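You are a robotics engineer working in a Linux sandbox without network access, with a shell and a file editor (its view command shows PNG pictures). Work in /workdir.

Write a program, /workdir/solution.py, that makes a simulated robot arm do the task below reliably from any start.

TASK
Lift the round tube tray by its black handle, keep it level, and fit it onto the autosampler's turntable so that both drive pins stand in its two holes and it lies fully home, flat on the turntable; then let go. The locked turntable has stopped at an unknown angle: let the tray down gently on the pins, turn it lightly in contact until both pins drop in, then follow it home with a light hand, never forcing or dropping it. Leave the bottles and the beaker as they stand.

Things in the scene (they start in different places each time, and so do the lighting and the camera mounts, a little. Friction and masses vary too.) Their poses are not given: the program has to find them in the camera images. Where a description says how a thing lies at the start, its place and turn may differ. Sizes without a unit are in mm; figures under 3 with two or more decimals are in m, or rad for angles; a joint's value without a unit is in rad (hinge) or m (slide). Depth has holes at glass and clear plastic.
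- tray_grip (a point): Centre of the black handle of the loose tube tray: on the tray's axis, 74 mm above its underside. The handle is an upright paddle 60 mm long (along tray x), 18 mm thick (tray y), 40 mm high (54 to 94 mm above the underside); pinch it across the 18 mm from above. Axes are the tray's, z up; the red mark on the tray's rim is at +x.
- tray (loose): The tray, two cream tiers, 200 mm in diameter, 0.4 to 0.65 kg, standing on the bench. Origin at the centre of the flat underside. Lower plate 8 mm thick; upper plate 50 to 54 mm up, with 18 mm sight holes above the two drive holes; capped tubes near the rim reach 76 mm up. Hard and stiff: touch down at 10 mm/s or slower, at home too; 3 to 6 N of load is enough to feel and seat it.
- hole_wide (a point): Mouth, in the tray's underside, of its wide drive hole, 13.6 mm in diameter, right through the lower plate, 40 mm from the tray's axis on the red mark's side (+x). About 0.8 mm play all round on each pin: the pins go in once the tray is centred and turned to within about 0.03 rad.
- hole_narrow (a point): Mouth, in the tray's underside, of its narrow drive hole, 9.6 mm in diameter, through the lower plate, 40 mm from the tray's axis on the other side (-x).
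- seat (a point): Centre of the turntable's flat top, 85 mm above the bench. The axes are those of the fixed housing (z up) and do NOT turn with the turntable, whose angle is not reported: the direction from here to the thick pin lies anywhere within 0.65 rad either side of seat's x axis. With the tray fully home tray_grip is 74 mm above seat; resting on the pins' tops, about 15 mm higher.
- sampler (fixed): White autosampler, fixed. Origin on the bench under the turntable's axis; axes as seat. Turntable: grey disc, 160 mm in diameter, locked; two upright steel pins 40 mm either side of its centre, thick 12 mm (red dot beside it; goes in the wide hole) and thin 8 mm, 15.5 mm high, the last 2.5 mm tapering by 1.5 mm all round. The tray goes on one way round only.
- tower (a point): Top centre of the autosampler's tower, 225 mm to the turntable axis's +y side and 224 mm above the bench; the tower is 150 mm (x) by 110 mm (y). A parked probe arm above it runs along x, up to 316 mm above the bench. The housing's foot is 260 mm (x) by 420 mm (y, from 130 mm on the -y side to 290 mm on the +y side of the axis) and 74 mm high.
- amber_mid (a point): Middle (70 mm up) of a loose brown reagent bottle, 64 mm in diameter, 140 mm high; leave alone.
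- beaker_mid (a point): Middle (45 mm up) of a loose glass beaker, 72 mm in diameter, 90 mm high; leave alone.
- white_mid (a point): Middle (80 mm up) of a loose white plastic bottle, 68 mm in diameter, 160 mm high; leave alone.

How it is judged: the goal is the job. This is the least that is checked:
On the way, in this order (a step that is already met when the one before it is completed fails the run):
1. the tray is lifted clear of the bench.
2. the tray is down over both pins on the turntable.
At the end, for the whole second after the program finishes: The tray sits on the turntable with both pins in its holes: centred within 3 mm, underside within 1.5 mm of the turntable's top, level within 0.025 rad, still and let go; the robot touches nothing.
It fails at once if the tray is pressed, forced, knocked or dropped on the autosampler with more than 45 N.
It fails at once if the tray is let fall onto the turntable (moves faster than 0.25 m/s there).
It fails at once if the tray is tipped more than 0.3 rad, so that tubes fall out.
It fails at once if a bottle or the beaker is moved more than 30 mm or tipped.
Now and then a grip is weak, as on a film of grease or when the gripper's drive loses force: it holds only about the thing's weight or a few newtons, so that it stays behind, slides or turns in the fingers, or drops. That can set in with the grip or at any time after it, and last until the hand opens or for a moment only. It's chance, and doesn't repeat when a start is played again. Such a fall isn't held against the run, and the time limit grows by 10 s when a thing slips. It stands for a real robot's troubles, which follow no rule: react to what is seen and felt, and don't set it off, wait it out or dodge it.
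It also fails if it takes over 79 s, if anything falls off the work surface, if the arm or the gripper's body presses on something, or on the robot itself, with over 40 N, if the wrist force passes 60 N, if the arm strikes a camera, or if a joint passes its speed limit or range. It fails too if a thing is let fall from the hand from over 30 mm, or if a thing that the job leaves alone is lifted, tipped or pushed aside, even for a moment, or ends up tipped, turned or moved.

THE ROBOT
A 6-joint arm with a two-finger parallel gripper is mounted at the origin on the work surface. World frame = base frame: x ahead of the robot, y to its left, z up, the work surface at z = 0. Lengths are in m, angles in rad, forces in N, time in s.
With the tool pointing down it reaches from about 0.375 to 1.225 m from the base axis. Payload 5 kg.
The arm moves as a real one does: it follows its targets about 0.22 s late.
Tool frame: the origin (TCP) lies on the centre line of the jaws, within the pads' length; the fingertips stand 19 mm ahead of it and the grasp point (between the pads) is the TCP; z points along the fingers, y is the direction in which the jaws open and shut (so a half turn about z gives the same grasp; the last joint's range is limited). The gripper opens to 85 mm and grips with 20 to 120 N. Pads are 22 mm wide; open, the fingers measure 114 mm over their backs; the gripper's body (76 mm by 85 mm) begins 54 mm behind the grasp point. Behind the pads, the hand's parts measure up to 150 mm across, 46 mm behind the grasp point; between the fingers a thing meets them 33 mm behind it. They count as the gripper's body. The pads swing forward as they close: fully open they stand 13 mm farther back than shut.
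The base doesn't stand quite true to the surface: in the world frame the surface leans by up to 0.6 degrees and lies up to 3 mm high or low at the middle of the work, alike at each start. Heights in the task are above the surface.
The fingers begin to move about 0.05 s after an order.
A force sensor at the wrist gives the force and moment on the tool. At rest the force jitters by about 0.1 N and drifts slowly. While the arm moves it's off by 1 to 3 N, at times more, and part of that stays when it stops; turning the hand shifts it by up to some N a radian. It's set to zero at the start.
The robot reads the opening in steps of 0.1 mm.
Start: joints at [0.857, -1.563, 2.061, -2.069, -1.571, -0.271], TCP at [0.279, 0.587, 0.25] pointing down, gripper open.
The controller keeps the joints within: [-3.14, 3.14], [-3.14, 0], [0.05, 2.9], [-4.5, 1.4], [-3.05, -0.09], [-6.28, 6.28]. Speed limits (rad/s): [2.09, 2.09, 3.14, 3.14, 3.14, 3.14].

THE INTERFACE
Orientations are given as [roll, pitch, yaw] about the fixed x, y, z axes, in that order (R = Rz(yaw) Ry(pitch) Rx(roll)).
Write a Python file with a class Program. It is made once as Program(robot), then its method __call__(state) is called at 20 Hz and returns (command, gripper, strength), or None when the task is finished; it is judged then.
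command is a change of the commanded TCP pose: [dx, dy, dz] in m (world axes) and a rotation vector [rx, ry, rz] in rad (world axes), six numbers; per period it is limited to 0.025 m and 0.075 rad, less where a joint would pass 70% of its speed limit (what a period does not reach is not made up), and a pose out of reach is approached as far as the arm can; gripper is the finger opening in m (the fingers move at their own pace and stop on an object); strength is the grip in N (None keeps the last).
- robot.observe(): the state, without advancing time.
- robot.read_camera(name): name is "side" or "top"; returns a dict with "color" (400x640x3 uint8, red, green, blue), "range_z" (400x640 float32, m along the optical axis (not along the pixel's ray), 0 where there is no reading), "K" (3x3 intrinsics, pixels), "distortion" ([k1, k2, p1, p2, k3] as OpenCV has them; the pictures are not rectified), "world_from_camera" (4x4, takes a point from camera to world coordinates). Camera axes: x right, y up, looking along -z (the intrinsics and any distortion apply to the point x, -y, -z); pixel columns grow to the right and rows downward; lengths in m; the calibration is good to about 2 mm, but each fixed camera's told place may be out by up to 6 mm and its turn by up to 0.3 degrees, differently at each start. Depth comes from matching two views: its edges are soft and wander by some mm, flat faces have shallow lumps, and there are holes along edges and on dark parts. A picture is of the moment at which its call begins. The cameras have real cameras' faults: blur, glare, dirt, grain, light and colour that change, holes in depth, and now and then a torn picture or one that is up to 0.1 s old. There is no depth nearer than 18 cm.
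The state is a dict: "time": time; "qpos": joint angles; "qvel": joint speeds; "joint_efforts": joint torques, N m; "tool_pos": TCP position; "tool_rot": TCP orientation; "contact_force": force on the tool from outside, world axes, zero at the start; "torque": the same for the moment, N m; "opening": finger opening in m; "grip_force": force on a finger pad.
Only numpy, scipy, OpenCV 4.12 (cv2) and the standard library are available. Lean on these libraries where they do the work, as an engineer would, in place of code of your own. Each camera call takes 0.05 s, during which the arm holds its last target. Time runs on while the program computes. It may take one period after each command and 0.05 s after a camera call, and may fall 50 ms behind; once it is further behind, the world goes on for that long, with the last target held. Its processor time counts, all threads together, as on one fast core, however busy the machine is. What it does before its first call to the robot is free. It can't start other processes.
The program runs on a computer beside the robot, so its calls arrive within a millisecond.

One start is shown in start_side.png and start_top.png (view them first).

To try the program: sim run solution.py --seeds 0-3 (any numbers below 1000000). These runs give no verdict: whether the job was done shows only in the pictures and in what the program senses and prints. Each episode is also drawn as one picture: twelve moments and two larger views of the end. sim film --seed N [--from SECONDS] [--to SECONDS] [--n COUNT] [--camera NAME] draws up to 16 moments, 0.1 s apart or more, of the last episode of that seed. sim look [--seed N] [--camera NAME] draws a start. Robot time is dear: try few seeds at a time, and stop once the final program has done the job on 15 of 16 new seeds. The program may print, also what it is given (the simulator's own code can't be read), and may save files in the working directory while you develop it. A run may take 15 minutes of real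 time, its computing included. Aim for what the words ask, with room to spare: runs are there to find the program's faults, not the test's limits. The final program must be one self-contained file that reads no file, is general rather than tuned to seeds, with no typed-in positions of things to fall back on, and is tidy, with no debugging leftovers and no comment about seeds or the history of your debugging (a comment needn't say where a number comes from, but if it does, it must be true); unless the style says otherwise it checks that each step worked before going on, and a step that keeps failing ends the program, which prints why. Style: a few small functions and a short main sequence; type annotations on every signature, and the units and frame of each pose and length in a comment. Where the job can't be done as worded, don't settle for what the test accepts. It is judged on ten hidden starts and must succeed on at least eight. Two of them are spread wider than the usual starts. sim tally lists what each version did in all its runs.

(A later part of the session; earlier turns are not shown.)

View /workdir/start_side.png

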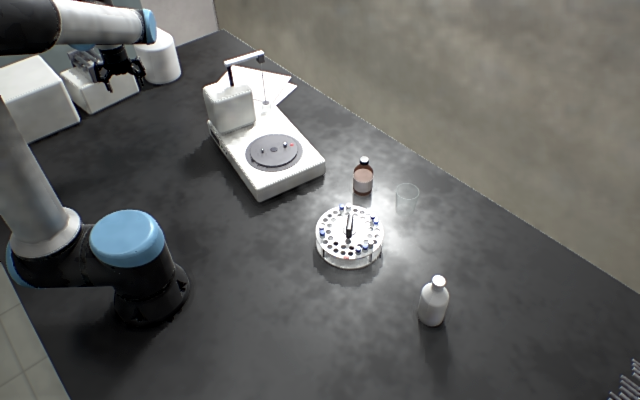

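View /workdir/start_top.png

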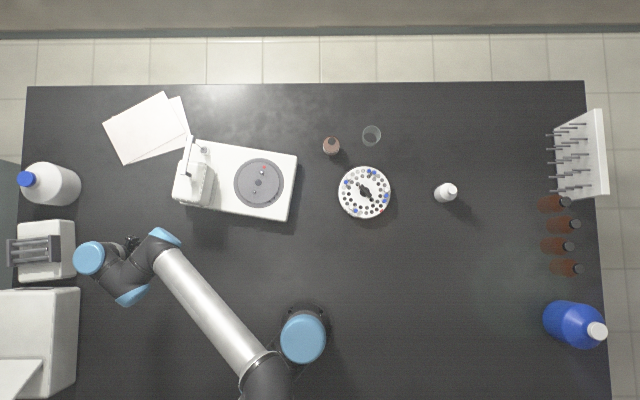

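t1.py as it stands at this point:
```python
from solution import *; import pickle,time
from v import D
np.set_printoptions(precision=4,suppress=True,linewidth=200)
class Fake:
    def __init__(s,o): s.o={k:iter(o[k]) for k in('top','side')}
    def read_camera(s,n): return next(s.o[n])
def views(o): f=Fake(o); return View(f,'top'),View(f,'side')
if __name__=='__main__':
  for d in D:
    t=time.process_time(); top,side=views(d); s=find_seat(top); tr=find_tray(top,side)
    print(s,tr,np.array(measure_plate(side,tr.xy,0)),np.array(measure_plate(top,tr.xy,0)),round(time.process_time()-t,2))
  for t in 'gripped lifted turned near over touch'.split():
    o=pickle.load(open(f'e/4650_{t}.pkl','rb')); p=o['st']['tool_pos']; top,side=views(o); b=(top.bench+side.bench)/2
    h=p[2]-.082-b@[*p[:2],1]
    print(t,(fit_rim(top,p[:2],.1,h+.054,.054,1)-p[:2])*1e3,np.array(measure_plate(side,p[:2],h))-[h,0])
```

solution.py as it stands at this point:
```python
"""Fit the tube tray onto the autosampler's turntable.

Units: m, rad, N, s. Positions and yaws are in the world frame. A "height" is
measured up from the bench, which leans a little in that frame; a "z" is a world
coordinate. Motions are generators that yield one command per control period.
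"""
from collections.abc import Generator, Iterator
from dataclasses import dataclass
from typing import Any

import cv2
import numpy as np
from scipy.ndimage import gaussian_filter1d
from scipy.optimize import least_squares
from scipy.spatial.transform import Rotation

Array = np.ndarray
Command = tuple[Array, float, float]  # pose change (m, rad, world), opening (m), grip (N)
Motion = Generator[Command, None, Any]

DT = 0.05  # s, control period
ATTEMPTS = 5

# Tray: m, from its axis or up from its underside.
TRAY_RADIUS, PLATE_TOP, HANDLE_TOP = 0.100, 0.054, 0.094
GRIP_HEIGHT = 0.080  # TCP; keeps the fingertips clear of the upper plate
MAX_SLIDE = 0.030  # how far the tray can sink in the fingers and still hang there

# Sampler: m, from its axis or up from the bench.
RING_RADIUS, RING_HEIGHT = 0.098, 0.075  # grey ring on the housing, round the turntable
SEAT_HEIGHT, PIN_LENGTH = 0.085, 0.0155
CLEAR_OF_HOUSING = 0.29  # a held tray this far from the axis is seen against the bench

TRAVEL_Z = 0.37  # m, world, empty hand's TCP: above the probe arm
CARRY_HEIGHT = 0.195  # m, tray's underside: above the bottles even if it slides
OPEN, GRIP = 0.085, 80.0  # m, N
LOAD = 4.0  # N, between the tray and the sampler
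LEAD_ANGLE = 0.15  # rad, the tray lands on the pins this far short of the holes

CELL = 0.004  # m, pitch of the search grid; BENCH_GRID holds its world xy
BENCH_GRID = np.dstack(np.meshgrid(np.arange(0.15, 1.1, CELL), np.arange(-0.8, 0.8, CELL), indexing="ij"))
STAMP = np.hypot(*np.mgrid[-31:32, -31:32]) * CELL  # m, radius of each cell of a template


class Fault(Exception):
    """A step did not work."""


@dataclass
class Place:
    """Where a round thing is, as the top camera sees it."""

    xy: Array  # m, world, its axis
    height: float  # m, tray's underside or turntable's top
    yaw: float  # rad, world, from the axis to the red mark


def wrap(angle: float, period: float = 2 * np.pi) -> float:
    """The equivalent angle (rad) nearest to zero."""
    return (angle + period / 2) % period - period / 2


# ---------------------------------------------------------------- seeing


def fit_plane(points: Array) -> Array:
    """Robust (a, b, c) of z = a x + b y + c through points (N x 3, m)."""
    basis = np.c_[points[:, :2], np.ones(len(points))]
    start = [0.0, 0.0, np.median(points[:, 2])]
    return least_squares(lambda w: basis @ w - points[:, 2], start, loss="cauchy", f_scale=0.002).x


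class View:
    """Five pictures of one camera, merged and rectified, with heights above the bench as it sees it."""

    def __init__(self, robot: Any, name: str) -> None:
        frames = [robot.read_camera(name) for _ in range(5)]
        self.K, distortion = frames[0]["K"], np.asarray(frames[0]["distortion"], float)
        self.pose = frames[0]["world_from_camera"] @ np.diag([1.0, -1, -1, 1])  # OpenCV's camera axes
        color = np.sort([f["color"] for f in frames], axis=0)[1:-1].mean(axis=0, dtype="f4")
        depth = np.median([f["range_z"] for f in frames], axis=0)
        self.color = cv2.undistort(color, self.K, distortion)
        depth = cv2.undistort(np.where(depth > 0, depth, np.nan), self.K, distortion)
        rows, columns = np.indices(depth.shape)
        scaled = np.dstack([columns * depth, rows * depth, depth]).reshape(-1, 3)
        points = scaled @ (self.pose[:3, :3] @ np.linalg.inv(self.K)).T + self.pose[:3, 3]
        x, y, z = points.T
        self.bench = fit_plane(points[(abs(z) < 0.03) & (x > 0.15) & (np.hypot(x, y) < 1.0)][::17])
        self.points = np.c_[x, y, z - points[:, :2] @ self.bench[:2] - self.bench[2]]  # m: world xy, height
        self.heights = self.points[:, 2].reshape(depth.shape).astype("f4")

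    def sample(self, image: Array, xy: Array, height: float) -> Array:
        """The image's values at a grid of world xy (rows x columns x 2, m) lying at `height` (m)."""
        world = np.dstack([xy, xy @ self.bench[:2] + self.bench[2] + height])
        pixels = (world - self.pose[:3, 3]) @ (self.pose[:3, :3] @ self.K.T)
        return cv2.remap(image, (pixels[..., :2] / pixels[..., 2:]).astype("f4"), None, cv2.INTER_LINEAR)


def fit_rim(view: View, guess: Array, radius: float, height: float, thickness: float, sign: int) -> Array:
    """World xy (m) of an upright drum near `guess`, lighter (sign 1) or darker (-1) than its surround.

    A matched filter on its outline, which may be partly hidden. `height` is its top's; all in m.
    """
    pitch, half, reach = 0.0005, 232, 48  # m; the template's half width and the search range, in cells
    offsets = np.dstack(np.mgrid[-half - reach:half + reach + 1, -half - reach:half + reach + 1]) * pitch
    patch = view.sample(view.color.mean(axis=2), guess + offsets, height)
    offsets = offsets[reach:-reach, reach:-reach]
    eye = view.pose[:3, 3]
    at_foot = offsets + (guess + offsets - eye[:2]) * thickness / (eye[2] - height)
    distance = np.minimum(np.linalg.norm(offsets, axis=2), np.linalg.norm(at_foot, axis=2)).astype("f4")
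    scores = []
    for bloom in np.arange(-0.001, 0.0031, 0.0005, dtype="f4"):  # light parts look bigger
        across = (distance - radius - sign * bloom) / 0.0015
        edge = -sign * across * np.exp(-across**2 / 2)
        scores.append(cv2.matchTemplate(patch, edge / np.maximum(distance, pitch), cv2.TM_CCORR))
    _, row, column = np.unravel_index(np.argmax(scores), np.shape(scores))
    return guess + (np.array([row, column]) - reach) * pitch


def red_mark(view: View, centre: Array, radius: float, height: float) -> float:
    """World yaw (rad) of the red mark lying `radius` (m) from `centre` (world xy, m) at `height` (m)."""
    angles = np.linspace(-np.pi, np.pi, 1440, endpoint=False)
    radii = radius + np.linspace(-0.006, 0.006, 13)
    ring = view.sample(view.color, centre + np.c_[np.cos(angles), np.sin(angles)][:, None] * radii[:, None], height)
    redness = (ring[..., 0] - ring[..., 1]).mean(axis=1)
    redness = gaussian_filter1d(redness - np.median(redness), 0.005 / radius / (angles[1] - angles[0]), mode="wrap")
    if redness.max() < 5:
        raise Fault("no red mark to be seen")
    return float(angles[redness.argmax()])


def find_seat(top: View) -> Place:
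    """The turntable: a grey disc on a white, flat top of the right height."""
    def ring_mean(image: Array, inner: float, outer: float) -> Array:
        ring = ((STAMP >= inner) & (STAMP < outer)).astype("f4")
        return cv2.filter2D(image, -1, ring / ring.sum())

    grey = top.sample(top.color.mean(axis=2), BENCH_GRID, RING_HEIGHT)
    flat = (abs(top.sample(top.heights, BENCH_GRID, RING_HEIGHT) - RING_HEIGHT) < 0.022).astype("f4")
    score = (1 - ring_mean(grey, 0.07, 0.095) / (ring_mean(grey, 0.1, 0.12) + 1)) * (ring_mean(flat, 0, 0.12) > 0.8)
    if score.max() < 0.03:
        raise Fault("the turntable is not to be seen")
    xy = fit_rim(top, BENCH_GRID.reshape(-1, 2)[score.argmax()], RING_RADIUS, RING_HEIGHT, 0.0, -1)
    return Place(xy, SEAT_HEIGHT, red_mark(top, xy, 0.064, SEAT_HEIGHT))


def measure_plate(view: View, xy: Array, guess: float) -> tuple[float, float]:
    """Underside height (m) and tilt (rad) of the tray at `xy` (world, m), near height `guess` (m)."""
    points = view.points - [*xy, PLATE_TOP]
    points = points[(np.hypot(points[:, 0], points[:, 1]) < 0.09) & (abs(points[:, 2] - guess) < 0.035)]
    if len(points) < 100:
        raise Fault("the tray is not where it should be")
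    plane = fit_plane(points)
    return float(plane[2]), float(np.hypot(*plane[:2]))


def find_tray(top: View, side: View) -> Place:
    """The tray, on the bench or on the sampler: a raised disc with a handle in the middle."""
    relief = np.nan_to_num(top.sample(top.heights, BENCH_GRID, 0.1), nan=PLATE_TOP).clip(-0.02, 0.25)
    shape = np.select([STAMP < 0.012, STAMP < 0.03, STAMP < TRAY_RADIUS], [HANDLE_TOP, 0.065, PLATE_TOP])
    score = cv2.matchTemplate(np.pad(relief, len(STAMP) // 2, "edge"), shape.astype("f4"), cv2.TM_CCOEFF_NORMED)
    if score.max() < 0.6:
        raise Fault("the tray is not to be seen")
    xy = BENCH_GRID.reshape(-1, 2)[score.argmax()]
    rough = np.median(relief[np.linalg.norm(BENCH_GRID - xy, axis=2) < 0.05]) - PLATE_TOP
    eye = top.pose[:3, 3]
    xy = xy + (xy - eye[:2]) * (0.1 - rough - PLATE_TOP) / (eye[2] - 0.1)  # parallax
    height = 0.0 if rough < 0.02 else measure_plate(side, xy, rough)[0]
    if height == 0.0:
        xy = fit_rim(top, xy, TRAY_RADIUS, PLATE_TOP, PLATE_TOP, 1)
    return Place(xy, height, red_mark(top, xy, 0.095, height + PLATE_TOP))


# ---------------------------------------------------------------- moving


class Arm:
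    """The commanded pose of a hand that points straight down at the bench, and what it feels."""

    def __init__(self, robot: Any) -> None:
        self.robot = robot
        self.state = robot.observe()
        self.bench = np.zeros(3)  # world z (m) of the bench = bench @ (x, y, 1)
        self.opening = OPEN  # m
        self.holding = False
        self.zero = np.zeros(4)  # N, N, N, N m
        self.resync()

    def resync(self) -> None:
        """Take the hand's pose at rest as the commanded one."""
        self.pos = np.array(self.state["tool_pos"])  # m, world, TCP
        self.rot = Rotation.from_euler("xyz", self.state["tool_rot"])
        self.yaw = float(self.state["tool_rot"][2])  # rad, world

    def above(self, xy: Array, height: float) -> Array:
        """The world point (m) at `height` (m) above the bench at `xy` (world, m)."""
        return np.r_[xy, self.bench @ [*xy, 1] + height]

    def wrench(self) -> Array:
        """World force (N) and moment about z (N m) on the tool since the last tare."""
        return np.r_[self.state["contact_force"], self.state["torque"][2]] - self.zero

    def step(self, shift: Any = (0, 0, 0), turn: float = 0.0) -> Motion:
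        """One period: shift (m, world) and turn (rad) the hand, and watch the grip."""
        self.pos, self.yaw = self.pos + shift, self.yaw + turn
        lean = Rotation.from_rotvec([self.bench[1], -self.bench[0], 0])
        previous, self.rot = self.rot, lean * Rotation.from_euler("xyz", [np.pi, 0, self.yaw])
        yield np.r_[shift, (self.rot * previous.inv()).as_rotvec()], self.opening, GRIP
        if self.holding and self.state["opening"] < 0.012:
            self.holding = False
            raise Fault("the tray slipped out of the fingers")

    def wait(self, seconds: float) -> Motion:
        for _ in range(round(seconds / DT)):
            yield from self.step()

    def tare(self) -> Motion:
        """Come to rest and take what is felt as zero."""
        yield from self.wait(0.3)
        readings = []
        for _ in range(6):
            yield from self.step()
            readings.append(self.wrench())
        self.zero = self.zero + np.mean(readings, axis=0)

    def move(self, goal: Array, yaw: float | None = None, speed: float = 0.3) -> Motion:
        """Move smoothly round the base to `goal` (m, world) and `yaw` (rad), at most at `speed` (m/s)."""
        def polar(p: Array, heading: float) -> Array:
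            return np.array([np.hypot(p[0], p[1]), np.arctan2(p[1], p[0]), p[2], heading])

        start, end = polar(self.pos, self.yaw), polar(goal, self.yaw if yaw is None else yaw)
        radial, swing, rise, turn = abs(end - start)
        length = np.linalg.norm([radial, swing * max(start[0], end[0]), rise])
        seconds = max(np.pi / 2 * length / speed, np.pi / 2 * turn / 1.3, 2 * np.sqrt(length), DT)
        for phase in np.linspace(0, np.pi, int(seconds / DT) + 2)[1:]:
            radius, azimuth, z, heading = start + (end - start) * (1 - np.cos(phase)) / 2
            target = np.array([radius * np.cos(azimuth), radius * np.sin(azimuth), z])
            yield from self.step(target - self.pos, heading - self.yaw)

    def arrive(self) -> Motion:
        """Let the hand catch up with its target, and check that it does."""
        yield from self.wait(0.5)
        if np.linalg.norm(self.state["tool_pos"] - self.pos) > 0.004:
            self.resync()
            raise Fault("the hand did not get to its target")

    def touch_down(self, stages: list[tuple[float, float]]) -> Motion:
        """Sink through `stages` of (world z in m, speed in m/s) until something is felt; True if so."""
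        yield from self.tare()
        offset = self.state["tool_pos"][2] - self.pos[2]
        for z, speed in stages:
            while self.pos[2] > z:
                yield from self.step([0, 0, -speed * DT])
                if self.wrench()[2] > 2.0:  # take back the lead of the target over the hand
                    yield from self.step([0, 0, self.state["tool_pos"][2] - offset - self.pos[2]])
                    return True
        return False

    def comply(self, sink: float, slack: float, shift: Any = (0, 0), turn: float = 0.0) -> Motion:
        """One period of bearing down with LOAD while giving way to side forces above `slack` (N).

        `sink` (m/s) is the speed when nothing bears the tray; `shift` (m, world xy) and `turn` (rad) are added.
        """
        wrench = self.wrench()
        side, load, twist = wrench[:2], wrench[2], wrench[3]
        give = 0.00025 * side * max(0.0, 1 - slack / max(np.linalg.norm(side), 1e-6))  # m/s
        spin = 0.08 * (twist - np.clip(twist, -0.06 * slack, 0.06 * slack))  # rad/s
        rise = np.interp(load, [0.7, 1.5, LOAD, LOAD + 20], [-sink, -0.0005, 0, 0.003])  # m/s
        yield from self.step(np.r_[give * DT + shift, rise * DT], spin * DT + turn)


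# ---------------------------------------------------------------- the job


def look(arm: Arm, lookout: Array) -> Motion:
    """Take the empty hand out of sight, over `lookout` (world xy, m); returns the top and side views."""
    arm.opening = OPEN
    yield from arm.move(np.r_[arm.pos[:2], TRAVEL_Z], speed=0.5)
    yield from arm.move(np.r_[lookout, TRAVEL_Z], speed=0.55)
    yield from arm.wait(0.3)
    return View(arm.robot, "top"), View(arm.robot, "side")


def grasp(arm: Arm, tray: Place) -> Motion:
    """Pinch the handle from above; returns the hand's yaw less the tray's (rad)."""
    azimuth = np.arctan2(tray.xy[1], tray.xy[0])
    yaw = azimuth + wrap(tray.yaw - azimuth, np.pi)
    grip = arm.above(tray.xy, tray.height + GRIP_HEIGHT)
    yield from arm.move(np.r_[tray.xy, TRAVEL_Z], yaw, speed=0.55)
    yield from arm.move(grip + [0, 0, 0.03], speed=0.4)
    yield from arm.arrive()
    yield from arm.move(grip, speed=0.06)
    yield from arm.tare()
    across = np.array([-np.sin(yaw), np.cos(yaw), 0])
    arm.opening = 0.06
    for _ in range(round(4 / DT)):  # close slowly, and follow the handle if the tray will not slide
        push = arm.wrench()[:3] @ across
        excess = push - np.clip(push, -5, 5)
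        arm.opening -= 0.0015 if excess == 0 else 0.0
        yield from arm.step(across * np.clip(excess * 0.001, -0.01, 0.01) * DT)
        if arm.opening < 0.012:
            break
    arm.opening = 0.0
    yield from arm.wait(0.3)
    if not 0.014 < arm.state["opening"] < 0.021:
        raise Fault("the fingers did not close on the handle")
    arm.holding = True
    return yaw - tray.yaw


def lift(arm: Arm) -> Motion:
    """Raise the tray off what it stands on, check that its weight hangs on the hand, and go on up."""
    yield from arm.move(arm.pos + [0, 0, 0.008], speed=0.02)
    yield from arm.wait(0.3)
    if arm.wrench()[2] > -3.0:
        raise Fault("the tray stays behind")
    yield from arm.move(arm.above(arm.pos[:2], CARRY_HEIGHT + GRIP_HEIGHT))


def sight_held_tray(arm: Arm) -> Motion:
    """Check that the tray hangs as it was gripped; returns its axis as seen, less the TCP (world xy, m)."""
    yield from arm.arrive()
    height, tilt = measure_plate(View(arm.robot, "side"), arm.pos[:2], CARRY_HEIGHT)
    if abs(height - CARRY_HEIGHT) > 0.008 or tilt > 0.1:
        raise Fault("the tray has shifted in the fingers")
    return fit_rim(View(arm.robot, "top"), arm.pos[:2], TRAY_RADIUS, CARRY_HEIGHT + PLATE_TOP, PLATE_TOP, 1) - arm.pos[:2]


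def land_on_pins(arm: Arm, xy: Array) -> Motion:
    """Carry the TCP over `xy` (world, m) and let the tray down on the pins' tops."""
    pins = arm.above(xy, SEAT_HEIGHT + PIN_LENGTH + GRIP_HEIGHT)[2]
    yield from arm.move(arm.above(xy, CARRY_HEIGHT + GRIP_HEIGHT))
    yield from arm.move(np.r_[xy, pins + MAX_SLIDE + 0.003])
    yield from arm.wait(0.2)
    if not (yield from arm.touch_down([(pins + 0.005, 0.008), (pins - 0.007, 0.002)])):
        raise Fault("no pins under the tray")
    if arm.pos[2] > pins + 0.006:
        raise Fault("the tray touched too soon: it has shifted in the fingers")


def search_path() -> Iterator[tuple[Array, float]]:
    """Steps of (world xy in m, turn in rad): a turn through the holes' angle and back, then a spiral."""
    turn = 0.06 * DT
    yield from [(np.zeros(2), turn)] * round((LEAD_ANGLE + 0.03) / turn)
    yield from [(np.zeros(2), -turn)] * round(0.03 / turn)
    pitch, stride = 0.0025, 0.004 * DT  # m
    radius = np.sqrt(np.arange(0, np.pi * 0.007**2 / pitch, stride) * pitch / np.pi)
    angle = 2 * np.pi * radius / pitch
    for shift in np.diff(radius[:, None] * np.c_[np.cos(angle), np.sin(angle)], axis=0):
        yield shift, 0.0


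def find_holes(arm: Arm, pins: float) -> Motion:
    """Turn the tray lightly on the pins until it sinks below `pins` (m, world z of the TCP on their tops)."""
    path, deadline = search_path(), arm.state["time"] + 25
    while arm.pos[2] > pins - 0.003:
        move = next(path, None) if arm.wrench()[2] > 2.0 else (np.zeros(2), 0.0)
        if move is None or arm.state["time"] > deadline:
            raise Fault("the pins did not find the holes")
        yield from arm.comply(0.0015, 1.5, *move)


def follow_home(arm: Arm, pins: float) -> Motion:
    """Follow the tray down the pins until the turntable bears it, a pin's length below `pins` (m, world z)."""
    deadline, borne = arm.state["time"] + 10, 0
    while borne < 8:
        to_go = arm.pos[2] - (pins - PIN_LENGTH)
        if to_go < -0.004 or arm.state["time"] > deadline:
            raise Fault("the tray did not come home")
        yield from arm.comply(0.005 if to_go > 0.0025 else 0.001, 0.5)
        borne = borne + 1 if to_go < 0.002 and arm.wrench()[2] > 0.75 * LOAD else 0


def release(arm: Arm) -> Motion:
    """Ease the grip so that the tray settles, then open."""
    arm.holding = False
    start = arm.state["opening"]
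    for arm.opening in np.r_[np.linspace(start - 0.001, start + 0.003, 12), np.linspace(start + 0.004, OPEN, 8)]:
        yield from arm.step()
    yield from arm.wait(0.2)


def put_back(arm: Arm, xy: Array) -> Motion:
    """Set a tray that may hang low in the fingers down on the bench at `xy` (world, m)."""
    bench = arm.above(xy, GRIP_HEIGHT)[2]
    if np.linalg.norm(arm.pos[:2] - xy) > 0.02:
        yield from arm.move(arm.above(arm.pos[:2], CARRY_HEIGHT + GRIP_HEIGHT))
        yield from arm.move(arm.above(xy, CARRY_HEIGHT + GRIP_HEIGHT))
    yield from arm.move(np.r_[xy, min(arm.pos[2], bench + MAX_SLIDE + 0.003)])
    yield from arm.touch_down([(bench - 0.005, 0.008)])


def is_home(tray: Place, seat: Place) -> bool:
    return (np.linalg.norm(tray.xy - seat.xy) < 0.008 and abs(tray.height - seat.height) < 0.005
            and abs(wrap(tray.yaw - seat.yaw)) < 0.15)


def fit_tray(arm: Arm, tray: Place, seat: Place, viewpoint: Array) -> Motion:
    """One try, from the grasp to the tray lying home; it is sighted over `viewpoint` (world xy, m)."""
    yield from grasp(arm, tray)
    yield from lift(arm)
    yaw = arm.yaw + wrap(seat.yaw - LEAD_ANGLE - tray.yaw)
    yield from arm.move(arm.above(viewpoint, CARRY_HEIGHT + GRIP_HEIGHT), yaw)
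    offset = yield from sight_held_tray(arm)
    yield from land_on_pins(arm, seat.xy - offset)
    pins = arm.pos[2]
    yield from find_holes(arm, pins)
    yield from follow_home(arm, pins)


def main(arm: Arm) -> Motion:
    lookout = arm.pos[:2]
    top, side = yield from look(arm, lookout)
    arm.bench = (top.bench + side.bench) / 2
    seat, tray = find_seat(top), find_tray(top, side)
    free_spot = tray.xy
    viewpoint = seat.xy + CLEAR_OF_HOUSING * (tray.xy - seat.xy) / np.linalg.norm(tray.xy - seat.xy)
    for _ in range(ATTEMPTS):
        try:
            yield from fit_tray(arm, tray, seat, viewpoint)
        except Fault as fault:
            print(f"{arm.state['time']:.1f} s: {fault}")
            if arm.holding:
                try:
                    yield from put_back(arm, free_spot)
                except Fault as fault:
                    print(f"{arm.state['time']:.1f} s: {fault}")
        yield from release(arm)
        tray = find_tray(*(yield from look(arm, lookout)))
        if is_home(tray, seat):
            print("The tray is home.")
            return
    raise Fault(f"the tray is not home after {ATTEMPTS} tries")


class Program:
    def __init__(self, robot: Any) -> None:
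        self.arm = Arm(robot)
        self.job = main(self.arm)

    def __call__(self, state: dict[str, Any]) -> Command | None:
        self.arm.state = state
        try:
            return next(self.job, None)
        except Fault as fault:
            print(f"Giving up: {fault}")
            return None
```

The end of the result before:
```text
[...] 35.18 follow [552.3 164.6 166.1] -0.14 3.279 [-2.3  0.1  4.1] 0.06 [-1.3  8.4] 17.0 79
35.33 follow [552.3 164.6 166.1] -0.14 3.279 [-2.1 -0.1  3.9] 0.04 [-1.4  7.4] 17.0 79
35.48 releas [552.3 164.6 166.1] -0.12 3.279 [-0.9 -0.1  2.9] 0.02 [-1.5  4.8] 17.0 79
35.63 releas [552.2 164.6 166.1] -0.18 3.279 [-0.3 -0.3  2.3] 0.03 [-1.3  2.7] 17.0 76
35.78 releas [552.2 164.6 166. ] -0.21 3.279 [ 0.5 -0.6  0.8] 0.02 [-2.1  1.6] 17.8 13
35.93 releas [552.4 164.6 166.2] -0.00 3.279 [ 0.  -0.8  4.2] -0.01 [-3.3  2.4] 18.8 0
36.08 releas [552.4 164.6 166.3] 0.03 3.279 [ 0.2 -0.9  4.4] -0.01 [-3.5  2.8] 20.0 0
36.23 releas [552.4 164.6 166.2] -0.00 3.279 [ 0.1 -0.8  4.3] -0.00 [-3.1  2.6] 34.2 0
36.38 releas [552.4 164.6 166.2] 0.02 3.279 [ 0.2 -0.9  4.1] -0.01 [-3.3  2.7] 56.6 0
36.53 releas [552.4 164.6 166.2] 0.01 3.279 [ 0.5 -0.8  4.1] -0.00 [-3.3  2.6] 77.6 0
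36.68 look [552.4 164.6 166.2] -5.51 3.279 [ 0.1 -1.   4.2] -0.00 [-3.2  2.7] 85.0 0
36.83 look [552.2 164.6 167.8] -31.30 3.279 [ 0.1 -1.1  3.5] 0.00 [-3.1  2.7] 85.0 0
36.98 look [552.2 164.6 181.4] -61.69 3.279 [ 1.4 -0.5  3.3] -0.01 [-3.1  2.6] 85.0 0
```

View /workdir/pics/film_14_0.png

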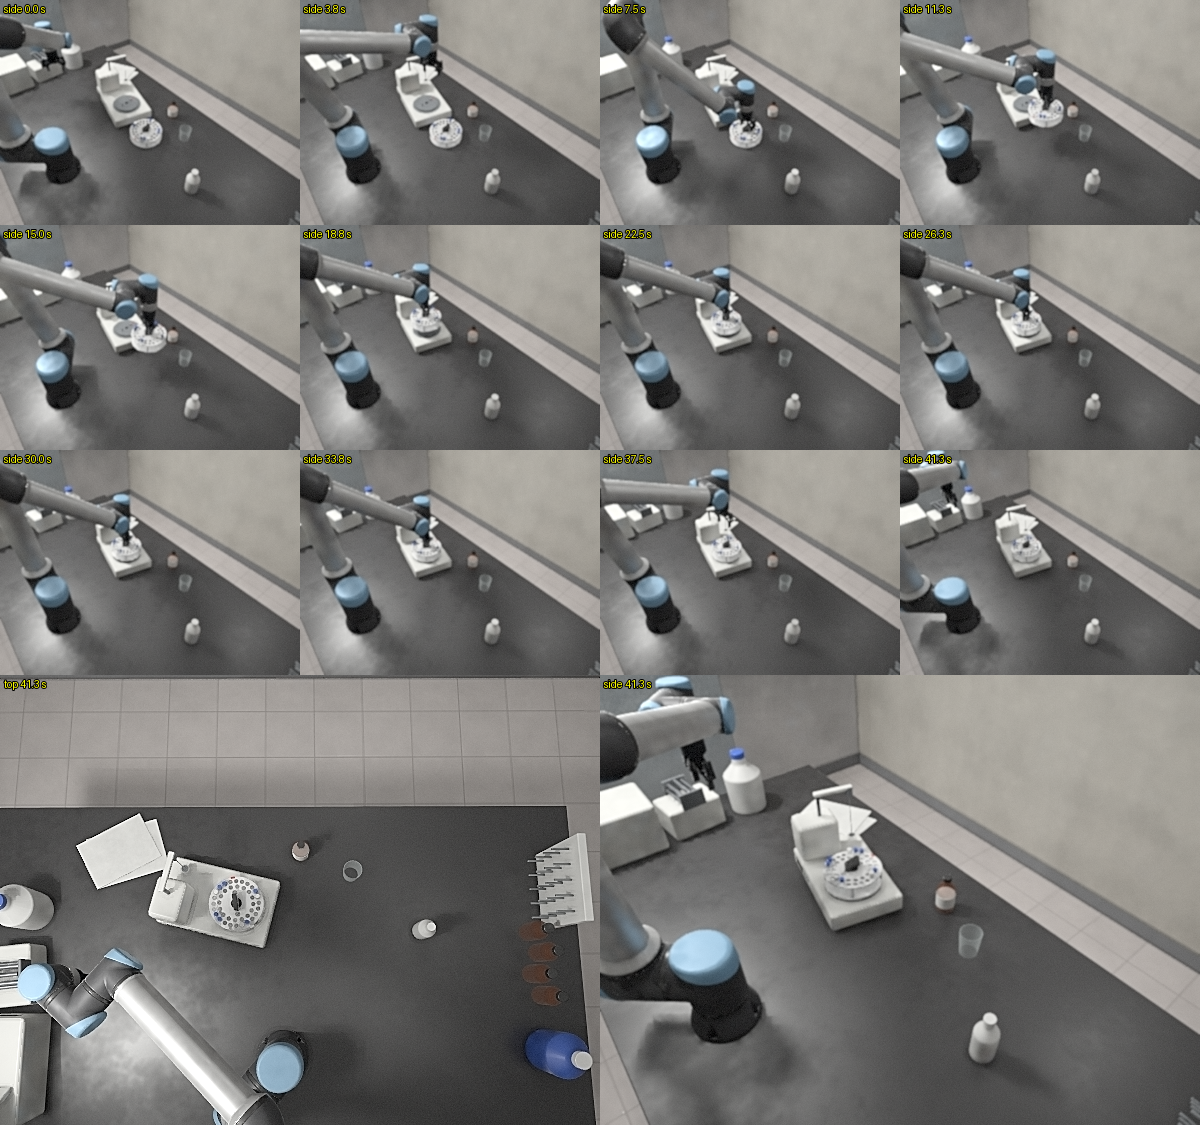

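```bash
cd /workdir; cat > t2.py <<'E'
from t1 import *
for i,d in enumerate(D):
    top,side=views(d); tr=find_tray(top,side); s=find_seat(top)
    p=top.points; m=(np.hypot(p[:,0],p[:,1])<.04); h=np.median(p[m,2])
    top2=top; col=top.color; top.color=np.dstack([col[...,2]-col[...,0]]*3)
    global_half=None
    a=np.linspace(.13,-.13,260); g=np.dstack(np.meshgrid(a,a,indexing='ij')); b=top.sample(top.color[...,0],g,h-.01); mk=b>.5*np.median(b[110:150,110:150])
    cap=g[mk].mean(0); top.color=col
    ss=fit_rim(side,s.xy,.098,.075,0,-1)
    print(i,'cap',cap*1e3,round(h,3),np.sqrt(mk.sum()/np.pi).round(1),'tiltcorr',(top.bench-side.bench)[:2]/2*1900,'top-side',(s.xy-ss)*1e3)
E
python3 t2.py
```

```text
0 cap [5.8205 5.9296] 0.275 75.5 tiltcorr [ 3.6592 -1.2517] top-side [12.  6.]
1 cap [11.1398  2.4531] 0.277 76.2 tiltcorr [-1.7002 -1.5839] top-side [ 1.5 -7. ]
2 cap [42.7575 -1.5389] 0.797 114.9 tiltcorr [-0.4001  2.144 ] top-side [-2.  -2.5]
3 cap [-2.8517  7.8236] 0.275 74.8 tiltcorr [1.8639 5.8566] top-side [-6. 17.]
4 cap [ 2.5295 -5.1141] 0.276 79.8 tiltcorr [-3.3498 -3.052 ] top-side [-6.5 -6.5]
5 cap [-1.7147  2.3647] 0.277 78.1 tiltcorr [ 1.0885 -2.4308] top-side [2.5 0. ]
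6 cap [2.9362 3.7736] 0.274 78.6 tiltcorr [-2.1691 -1.8156] top-side [-11.  -11.5]
7 cap [ 4.5069 -2.6465] 0.28 76.1 tiltcorr [ 2.1107 -0.8507] top-side [ 5.5 -6. ]
```

```bash
cd /workdir; cat > t3.py <<'E'
from t1 import *; import glob
def cap(top,p):
    pts=top.points; m=(np.hypot(*(pts[:,:2]-p[:2]).T)<.025)&(pts[:,2]>p[2]+.2); h=np.median(pts[m,2])
    a=np.arange(-.09,.0901,.001); g=np.dstack(np.meshgrid(p[0]+a,p[1]+a,indexing='ij')); b=top.sample(top.color[...,2]-top.color[...,0],g,h-.01); mk=b>.5*np.median(b[70:110,70:110])
    n,lab=cv2.connectedComponents(mk.astype('u1')); mk=lab==lab[90,90]
    return (g[mk].mean(0)-p[:2])*1e3, round(h+top.bench@[*p[:2],1]-p[2],4), np.sqrt(mk.sum()/np.pi).round(1)
for t in 'gripped lifted turned near over touch'.split():
    o=pickle.load(open(f'e/4650_{t}.pkl','rb')); p=o['st']['tool_pos']; top,side=views(o); print(t,cap(top,p))
for f in sorted(glob.glob('e/*_v*top.pkl')):
    fr,st=pickle.load(open(f,'rb')); p=st['tool_pos']
    top=View(Fake({'top':fr,'side':[]}),'top'); print(f,p,cap(top,p))
E
python3 t3.py
```

```text
gripped (array([5.8733, 5.0723]), np.float64(0.3292), np.float64(44.8))
lifted (array([4.9548, 5.0516]), np.float64(0.3299), np.float64(44.7))
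turned (array([5.0536, 5.0414]), np.float64(0.3299), np.float64(44.6))
near (array([4.498 , 4.2466]), np.float64(0.3311), np.float64(45.0))
over (array([3.9205, 0.5907]), np.float64(0.331), np.float64(44.6))
touch (array([3.6162, 1.1559]), np.float64(0.3305), np.float64(44.4))
e/6264336_v01top.pkl [0.2785 0.5873 0.37  ] (array([  4.2225, -16.9259]), np.float64(0.3286), np.float64(83.9))
e/6264336_v04top.pkl [ 0.5331 -0.0428  0.2725] (array([-8.858 ,  8.2161]), np.float64(0.3226), np.float64(47.0))
e/6264336_v05top.pkl [0.2787 0.5872 0.37  ] (array([  5.7121, -16.996 ]), np.float64(0.3289), np.float64(86.0))
e/6369867_v01top.pkl [0.2785 0.5873 0.37  ] (array([ 6.4491, -2.2854]), np.float64(0.3296), np.float64(46.1))
e/6369867_v03top.pkl [0.2838 0.574  0.3698] (array([ 3.8565, -4.5365]), np.float64(0.3296), np.float64(46.2))
e/6369867_v06top.pkl [ 0.5934 -0.1114  0.2767] (array([1.3958, 1.833 ]), np.float64(0.3302), np.float64(44.6))
e/6369867_v07top.pkl [0.2783 0.5883 0.3698] (array([ 4.0642, -4.5278]), np.float64(0.3294), np.float64(46.2))
e/6437891_v01top.pkl [0.2785 0.5873 0.37  ] (array([ 5.4525, -1.0247]), np.float64(0.3267), np.float64(46.9))
e/6437891_v04top.pkl [ 0.5165 -0.1178  0.2732] (array([0.8267, 2.126 ]), np.float64(0.325), np.float64(46.2))
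e/6437891_v05top.pkl [0.2794 0.5861 0.37  ] (array([ 1.017 , -8.7733]), np.float64(0.3268), np.float64(53.0))
```

```bash
cd /workdir; python3 - <<'E'
s=open('solution.py').read()
def rep(a,b):
    global s
    assert a in s,a
    s=s.replace(a,b)
def block(a,b,new):
    global s
    i=s.index(a); j=s.index(b); s=s[:i]+new+s[j:]
s=s.replace("speed=0.55","speed=FAST").replace("speed=0.5)","speed=FAST)").replace("speed=0.4)","speed=FAST)")
rep("OPEN, GRIP =","FAST = 0.47  # m/s, empty hand: within the limit on a period's step\nOPEN, GRIP =")
rep("tilt > 0.1:","tilt > 0.08:")
block("def lift(","def sight_held",'''def lift(arm: Arm) -> Motion:
    """Ease the tray up, check that its weight hangs on the hand, and go on to carrying height."""
    start = arm.pos[2]
    yield from arm.move(arm.pos + [0, 0, 0.008], speed=0.02)
    yield from arm.wait(0.3)
    if arm.wrench()[2] > -3.0:
        yield from arm.touch_down([(start, 0.008)])
        arm.holding = False
        raise Fault("the tray stays behind")
    yield from arm.move(arm.above(arm.pos[:2], CARRY_HEIGHT + GRIP_HEIGHT))


''')
block("def land_on_pins(","def search_path",'''def land_on_pins(arm: Arm, xy: Array) -> Motion:
    """Carry the TCP over `xy` (world, m) and let the tray down on the pins' tops, short of the holes."""
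    pins = arm.above(xy, SEAT_HEIGHT + PIN_LENGTH + GRIP_HEIGHT)[2]
    yield from arm.move(arm.above(xy, CARRY_HEIGHT + GRIP_HEIGHT), arm.yaw - LEAD_ANGLE)
    yield from arm.move(np.r_[xy, pins + MAX_SLIDE + 0.002])
    yield from arm.wait(0.15)
    if not (yield from arm.touch_down([(pins + 0.004, 0.009), (pins - 0.007, 0.002)])):
        raise Fault("no pins under the tray")


def lies_on_turntable(arm: Arm) -> bool:
    """Whether the side camera sees the tray under the hand down at the turntable's top."""
    return measure_plate(View(arm.robot, "side"), arm.pos[:2], SEAT_HEIGHT)[0] < SEAT_HEIGHT + 0.006


''')
rep("0.007**2","0.009**2")
block("def find_holes(","def release(",'''def find_holes(arm: Arm, pins: float) -> Motion:
    """Turn the tray lightly on the pins until it sinks below `pins` (m, world z of the TCP on their tops)."""
    path, period = search_path(), 0
    while arm.pos[2] > pins - 0.003:
        wrench, period = arm.wrench(), period + 1
        free = np.hypot(*wrench[:2]) < 5.0 and abs(wrench[3]) < 0.3  # N, N m
        move = next(path, None) if wrench[2] > LOAD / 2 and free else (np.zeros(2), 0.0)
        if move is None or period * DT > 35:
            raise Fault("the pins did not find the holes")
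        if period % 80 == 0 and lies_on_turntable(arm):
            raise Fault("the tray slid down through the fingers")
        yield from arm.comply(0.0015, 1.5, *move)


def follow_home(arm: Arm, pins: float) -> Motion:
    """Follow the tray down the pins until the turntable bears it, a pin's length below `pins` (m, world z)."""
    home, borne = pins - PIN_LENGTH, 0.0
    for _ in range(round(12 / DT)):
        to_go = arm.pos[2] - home
        yield from arm.comply(0.005 if to_go > 0.002 else 0.0012, 0.5)
        borne = borne + DT if arm.wrench()[2] > 0.75 * LOAD else 0.0
        if abs(to_go) < 0.002 and borne > 0.35:
            return
        if to_go < -0.004 or borne > 2.5:
            break
    raise Fault("the tray was not felt to come home")


''')
block("def put_back(","def is_home",'''def set_down(arm: Arm, seat: Place, spot: Array) -> Motion:
    """After a fault: put a held tray on the bench at `spot` (world xy, m), unless it lies on the turntable."""
    if np.linalg.norm(arm.pos[:2] - seat.xy) < 0.05:
        if lies_on_turntable(arm):
            return
        yield from lift(arm)
    bench = arm.above(spot, GRIP_HEIGHT)[2]
    yield from arm.move(arm.above(spot, CARRY_HEIGHT + GRIP_HEIGHT))
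    yield from arm.move(np.r_[spot, bench + MAX_SLIDE + 0.002])
    yield from arm.wait(0.15)
    yield from arm.touch_down([(bench - 0.005, 0.009)])


''')
rep("seat.yaw - LEAD_ANGLE - tray.yaw","seat.yaw - tray.yaw")
rep("put_back(arm, free_spot)","set_down(arm, seat, free_spot)")
rep("; returns the hand's yaw less the tray's (rad).",".")
rep("    return yaw - tray.yaw\n","")
# weight is judged against the empty hand's reading
rep("        self.zero = np.zeros(4)  # N, N, N, N m\n","        self.zero = np.zeros(4)  # N, N, N, N m\n        self.empty_fz = 0.0  # N, vertical force read just before the grasp\n")
rep("    across = np.array([-np.sin","    arm.empty_fz = arm.zero[2]\n    across = np.array([-np.sin")
rep("    if arm.wrench()[2] > -3.0:","    if arm.empty_fz - arm.state[\"contact_force\"][2] < 3.0:")
open('solution.py','w').write(s)
E
rm e/*_v*; cat solution.py devtail.py > dev.py; sim run dev.py --seeds 3-8 | grep -v -e peaks_ -e drawn
```

```text
seed 3: ran (57.5 s, 0.6 s of it while the program computed)
  peaks (forces smoothed over 0.04 s; joint_speed as a share of its limit): {'wrist_N': 7.8, 'joint_speed': 0.43}
  printed:
    id 4016795
       0.0 look [0.2785 0.5873 0.2503] 1.128
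       find_seat Place(xy=array([0.507, 0.157]), height=0.085, yaw=-0.4756022211684545)
       find_tray Place(xy=array([ 0.5049, -0.2457]), height=0.0, yaw=2.103121748653167)
       1.1 grasp [0.2786 0.5874 0.3693] 1.127
       10.2 lift [ 0.5051 -0.2458  0.0791] -1.038
    11.6 s: the tray slipped out of the fingers
       11.6 release [ 0.5049 -0.2455  0.1154] -1.038
       12.8 look [ 0.505  -0.2457  0.1658] -1.038
       find_tray Place(xy=array([ 0.4972, -0.2502]), height=0.0, yaw=2.1074850717831533)
       17.5 grasp [0.2792 0.5869 0.37  ] -1.038
       26.5 lift [ 0.4974 -0.2504  0.0791] -1.034
       28.4  [ 0.4976 -0.2506  0.2491] -1.036
       31.6 sight_held_tray [ 0.5053 -0.1344  0.2735] -3.617
       measure_plate (0.19302543488687793, 0.01873125505162229)
       32.1 land_on_pins [ 0.5052 -0.1328  0.2735] -3.618
       39.7 find_holes [0.5016 0.163  0.1818] -3.764
       measure_plate (0.09691335328156521, 0.02431829171799564)
       47.3 follow_home [0.5023 0.1642 0.1792] -3.623
       51.3 release [0.5026 0.1645 0.1668] -3.625
       52.5 look [0.5029 0.1644 0.167 ] -3.625
       measure_plate (0.08289139126922308, 0.028773419858451246)
       find_tray Place(xy=array([0.5053, 0.1593]), height=0.08289139126922308, yaw=-0.48869219055841207)
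    The tray is home.
       55.6  [0.2796 0.5864 0.37  ] -3.625
seed 4: ran (40.22 s, 0.47 s of it while the program computed)
  peaks (forces smoothed over 0.04 s; joint_speed as a share of its limit): {'wrist_N': 7.72, 'joint_speed': 0.38}
  printed:
    id 3957096
       0.0 look [0.2785 0.5873 0.2503] 1.128
       find_seat Place(xy=array([0.581 , 0.1905]), height=0.085, yaw=-0.08726646259971638)
       find_tray Place(xy=array([ 0.469 , -0.1887]), height=0.0, yaw=-2.8099800957108707)
       1.1 grasp [0.2786 0.5874 0.3694] 1.128
       10.1 lift [ 0.4692 -0.189   0.076 ] 0.332
       12.1  [ 0.4695 -0.1891  0.246 ] 0.333
       15.3 sight_held_tray [ 0.4983 -0.0888  0.271 ] 3.054
       measure_plate (0.19338109721622704, 0.021550461075360565)
       15.8 land_on_pins [ 0.4985 -0.0874  0.271 ] 3.054
       24.4 find_holes [0.5922 0.1895 0.1796] 2.907
       measure_plate (0.0964628054067012, 0.011390272842058239)
       30.1 follow_home [0.5917 0.1894 0.1768] 3.069
       34.1 release [0.5913 0.1893 0.1644] 3.068
       35.3 look [0.5915 0.1893 0.1648] 3.068
       measure_plate (0.16710788187056, 0.0723811928256156)
    Giving up: no red mark to be seen
       38.4  [0.2798 0.5866 0.37  ] 3.068
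seed 5: ran (81.41 s, 0.56 s of it while the program computed)
  peaks (forces smoothed over 0.04 s; joint_speed as a share of its limit): {'wrist_N': 5.97, 'joint_speed': 0.46}
  printed:
    id 4016790
       0.0 look [0.2785 0.5873 0.2504] 1.128
       find_seat Place(xy=array([0.5715, 0.22  ]), height=0.085, yaw=-0.6894050545377599)
       find_tray Place(xy=array([ 0.5637, -0.3074]), height=0.0, yaw=1.7409659288643438)
       1.1 grasp [0.2786 0.5874 0.3693] 1.127
       10.3 lift [ 0.5639 -0.3075  0.0814] -1.401
       12.3  [ 0.5641 -0.3078  0.2515] -1.402
       15.2 sight_held_tray [ 0.5677 -0.0735  0.2774] -3.831
       measure_plate (0.1905552581004115, 0.043685466670207014)
       15.7 land_on_pins [ 0.567  -0.0699  0.2774] -3.831
       22.6 find_holes [0.5758 0.2165 0.1892] -3.978
       measure_plate (0.09841212917068713, 0.06477006823452787)
       29.3 follow_home [0.5748 0.2173 0.1866] -3.833
       33.5 release [0.5746 0.2173 0.1739] -3.834
       34.7 look [0.5748 0.2173 0.1741] -3.834
       measure_plate (0.16567142716090869, 0.12009094025266893)
       find_tray Place(xy=array([0.5388, 0.4184]), height=0.16567142716090869, yaw=0.6414085001079162)
       37.6 grasp [0.2799 0.5865 0.37  ] -3.833
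    48.0 s: the fingers did not close on the handle
       48.0 release [0.5388 0.4183 0.2518] 0.641
       49.2 look [0.5388 0.4184 0.2518] 0.641
       measure_plate (0.16567084163138066, 0.10676874978071393)
       find_tray Place(xy=array([0.5388, 0.4183]), height=0.16567084163138066, yaw=0.6283185307179586)
       51.4 grasp [0.2804 0.5866 0.37  ] 0.641
    57.4 s: the fingers did not close on the handle
       57.4 release [0.5388 0.4184 0.2518] 0.628
       58.6 look [0.5388 0.4184 0.2518] 0.628
       measure_plate (0.16588798621063852, 0.11535845154726351)
       find_tray Place(xy=array([0.5388, 0.4182]), height=0.16588798621063852, yaw=0.6370451769779302)
       60.8 grasp [0.2804 0.5866 0.37  ] 0.628
    66.8 s: the fingers did not close on the handle
       66.8 release [0.5388 0.4182 0.252 ] 0.637
       68.0 look [0.5388 0.4182 0.252 ] 0.637
       measure_plate (0.16487848393078983, 0.12680412461404472)
       find_tray Place(xy=array([0.5388, 0.4184]), height=0.16487848393078983, yaw=0.6501351463678877)
       70.2 grasp [0.2804 0.5866 0.37  ] 0.637
    76.3 s: the fingers did not close on the handle
       76.3 release [0.5388 0.4184 0.251 ] 0.65
       77.5 look [0.5389 0.4184 0.251 ] 0.65
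       measure_plate (0.16569826416895275, 0.10195962489626764)
       find_tray Place(xy=array([0.5388, 0.4183]), height=0.16569826416895275, yaw=0.6326818538479446)
    Giving up: the tray is not home after 5 tries
       79.6  [0.2804 0.5867 0.37  ] 0.65
seed 6: ran (55.23 s, 0.53 s of it while the program computed)
  peaks (forces smoothed over 0.04 s; joint_speed as a share of its limit): {'wrist_N': 5.98, 'joint_speed': 0.46}
  printed:
    id 3949512
       0.0 look [0.2785 0.5873 0.2504] 1.128
       find_seat Place(xy=array([0.5455, 0.1685]), height=0.085, yaw=0.5890486225480864)
       find_tray Place(xy=array([ 0.5168, -0.3046]), height=0.0, yaw=2.4303709834021037)
       1.1 grasp [0.2786 0.5874 0.3693] 1.127
       10.4 lift [ 0.517  -0.3048  0.0822] -0.711
    11.8 s: the tray slipped out of the fingers
       11.8 release [ 0.5167 -0.3045  0.1184] -0.711
       13.0 look [ 0.5168 -0.3046  0.1689] -0.711
       find_tray Place(xy=array([ 0.5147, -0.3066]), height=0.0, yaw=2.43473430653209)
       17.9 grasp [0.2792 0.587  0.37  ] -0.711
       27.0 lift [ 0.5149 -0.3067  0.0822] -0.707
       28.9  [ 0.5152 -0.3071  0.2524] -0.709
       31.2 sight_held_tray [ 0.5282 -0.1258  0.2773] -2.553
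       measure_plate (0.1936228094144847, 0.020880488448937803)
       31.7 land_on_pins [ 0.5277 -0.1209  0.2773] -2.553
       39.7 find_holes [0.5463 0.1705 0.1855] -2.7
       measure_plate (0.09797952856151183, 0.0655554504491341)
       44.8 follow_home [0.5462 0.1707 0.1827] -2.579
       49.2 release [0.5465 0.1713 0.1701] -2.576
       50.4 look [0.5467 0.1713 0.1702] -2.576
       measure_plate (0.0843143694702163, 0.04738462257434015)
       find_tray Place(xy=array([0.5447, 0.1707]), height=0.0843143694702163, yaw=0.5585053606381853)
    The tray is home.
       53.4  [0.2797 0.5865 0.37  ] -2.576
seed 7: ran (39.8 s, 0.5 s of it while the program computed)
  peaks (forces smoothed over 0.04 s; joint_speed as a share of its limit): {'wrist_N': 5.67, 'joint_speed': 0.45}
  printed:
    id 1552227
       0.0 look [0.2785 0.5873 0.2503] 1.128
       find_seat Place(xy=array([0.556, 0.228]), height=0.085, yaw=-0.38833575856873814)
       find_tray Place(xy=array([ 0.5336, -0.2018]), height=0.0, yaw=1.448623279155294)
       1.1 grasp [0.2786 0.5874 0.3693] 1.127
       10.2 lift [ 0.5336 -0.2018  0.0767] -1.693
       12.2  [ 0.5341 -0.2022  0.247 ] -1.695
       14.4 sight_held_tray [ 0.5409 -0.0653  0.272 ] -3.53
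       measure_plate (0.19399275396901136, 0.021642601131174378)
       14.9 land_on_pins [ 0.5406 -0.0615  0.272 ] -3.53
       23.4 find_holes [0.5533 0.2295 0.1797] -3.677
       measure_plate (0.09877887238595758, 0.05343502841412616)
       29.4 follow_home [0.5534 0.2294 0.1771] -3.554
       33.8 release [0.554  0.2291 0.1642] -3.553
       35.0 look [0.554  0.2291 0.1643] -3.553
       measure_plate (0.08518903008712367, 0.04902330514728503)
       find_tray Place(xy=array([0.5515, 0.2254]), height=0.08518903008712367, yaw=-0.37088246604879505)
    The tray is home.
       37.9  [0.2799 0.5865 0.37  ] -3.553
seed 8: ran (40.32 s, 0.37 s of it while the program computed)
  peaks (forces smoothed over 0.04 s; joint_speed as a share of its limit): {'wrist_N': 5.87, 'joint_speed': 0.36}
  printed:
    id 5208647
       0.0 look [0.2785 0.5873 0.2504] 1.128
       find_seat Place(xy=array([0.5305, 0.2355]), height=0.085, yaw=0.6239552075879731)
       find_tray Place(xy=array([ 0.4022, -0.2679]), height=0.0, yaw=-1.4268066635053642)
       1.1 grasp [0.2786 0.5874 0.3693] 1.127
       10.5 lift [ 0.4023 -0.268   0.078 ] -1.427
       12.5  [ 0.4027 -0.2685  0.2482] -1.425
       15.0 sight_held_tray [ 0.4586 -0.0506  0.2737] 0.624
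       measure_plate (0.1936413838085612, 0.019288541237893163)
       15.5 land_on_pins [ 0.4586 -0.0455  0.2738] 0.624
       23.8 find_holes [0.5334 0.2395 0.1821] 0.477
       measure_plate (0.09834123970834308, 0.054144036313328384)
       29.6 follow_home [0.5329 0.2394 0.1793] 0.624
       34.5 release [0.5323 0.2391 0.1667] 0.621
       35.7 look [0.5324 0.239  0.1668] 0.621
       measure_plate (0.08484009119645372, 0.04104864886231362)
       find_tray Place(xy=array([0.533 , 0.2339]), height=0.08484009119645372, yaw=0.6544984694978737)
    The tray is home.
       38.5  [0.28   0.5863 0.37  ] 0.621
6 run
```

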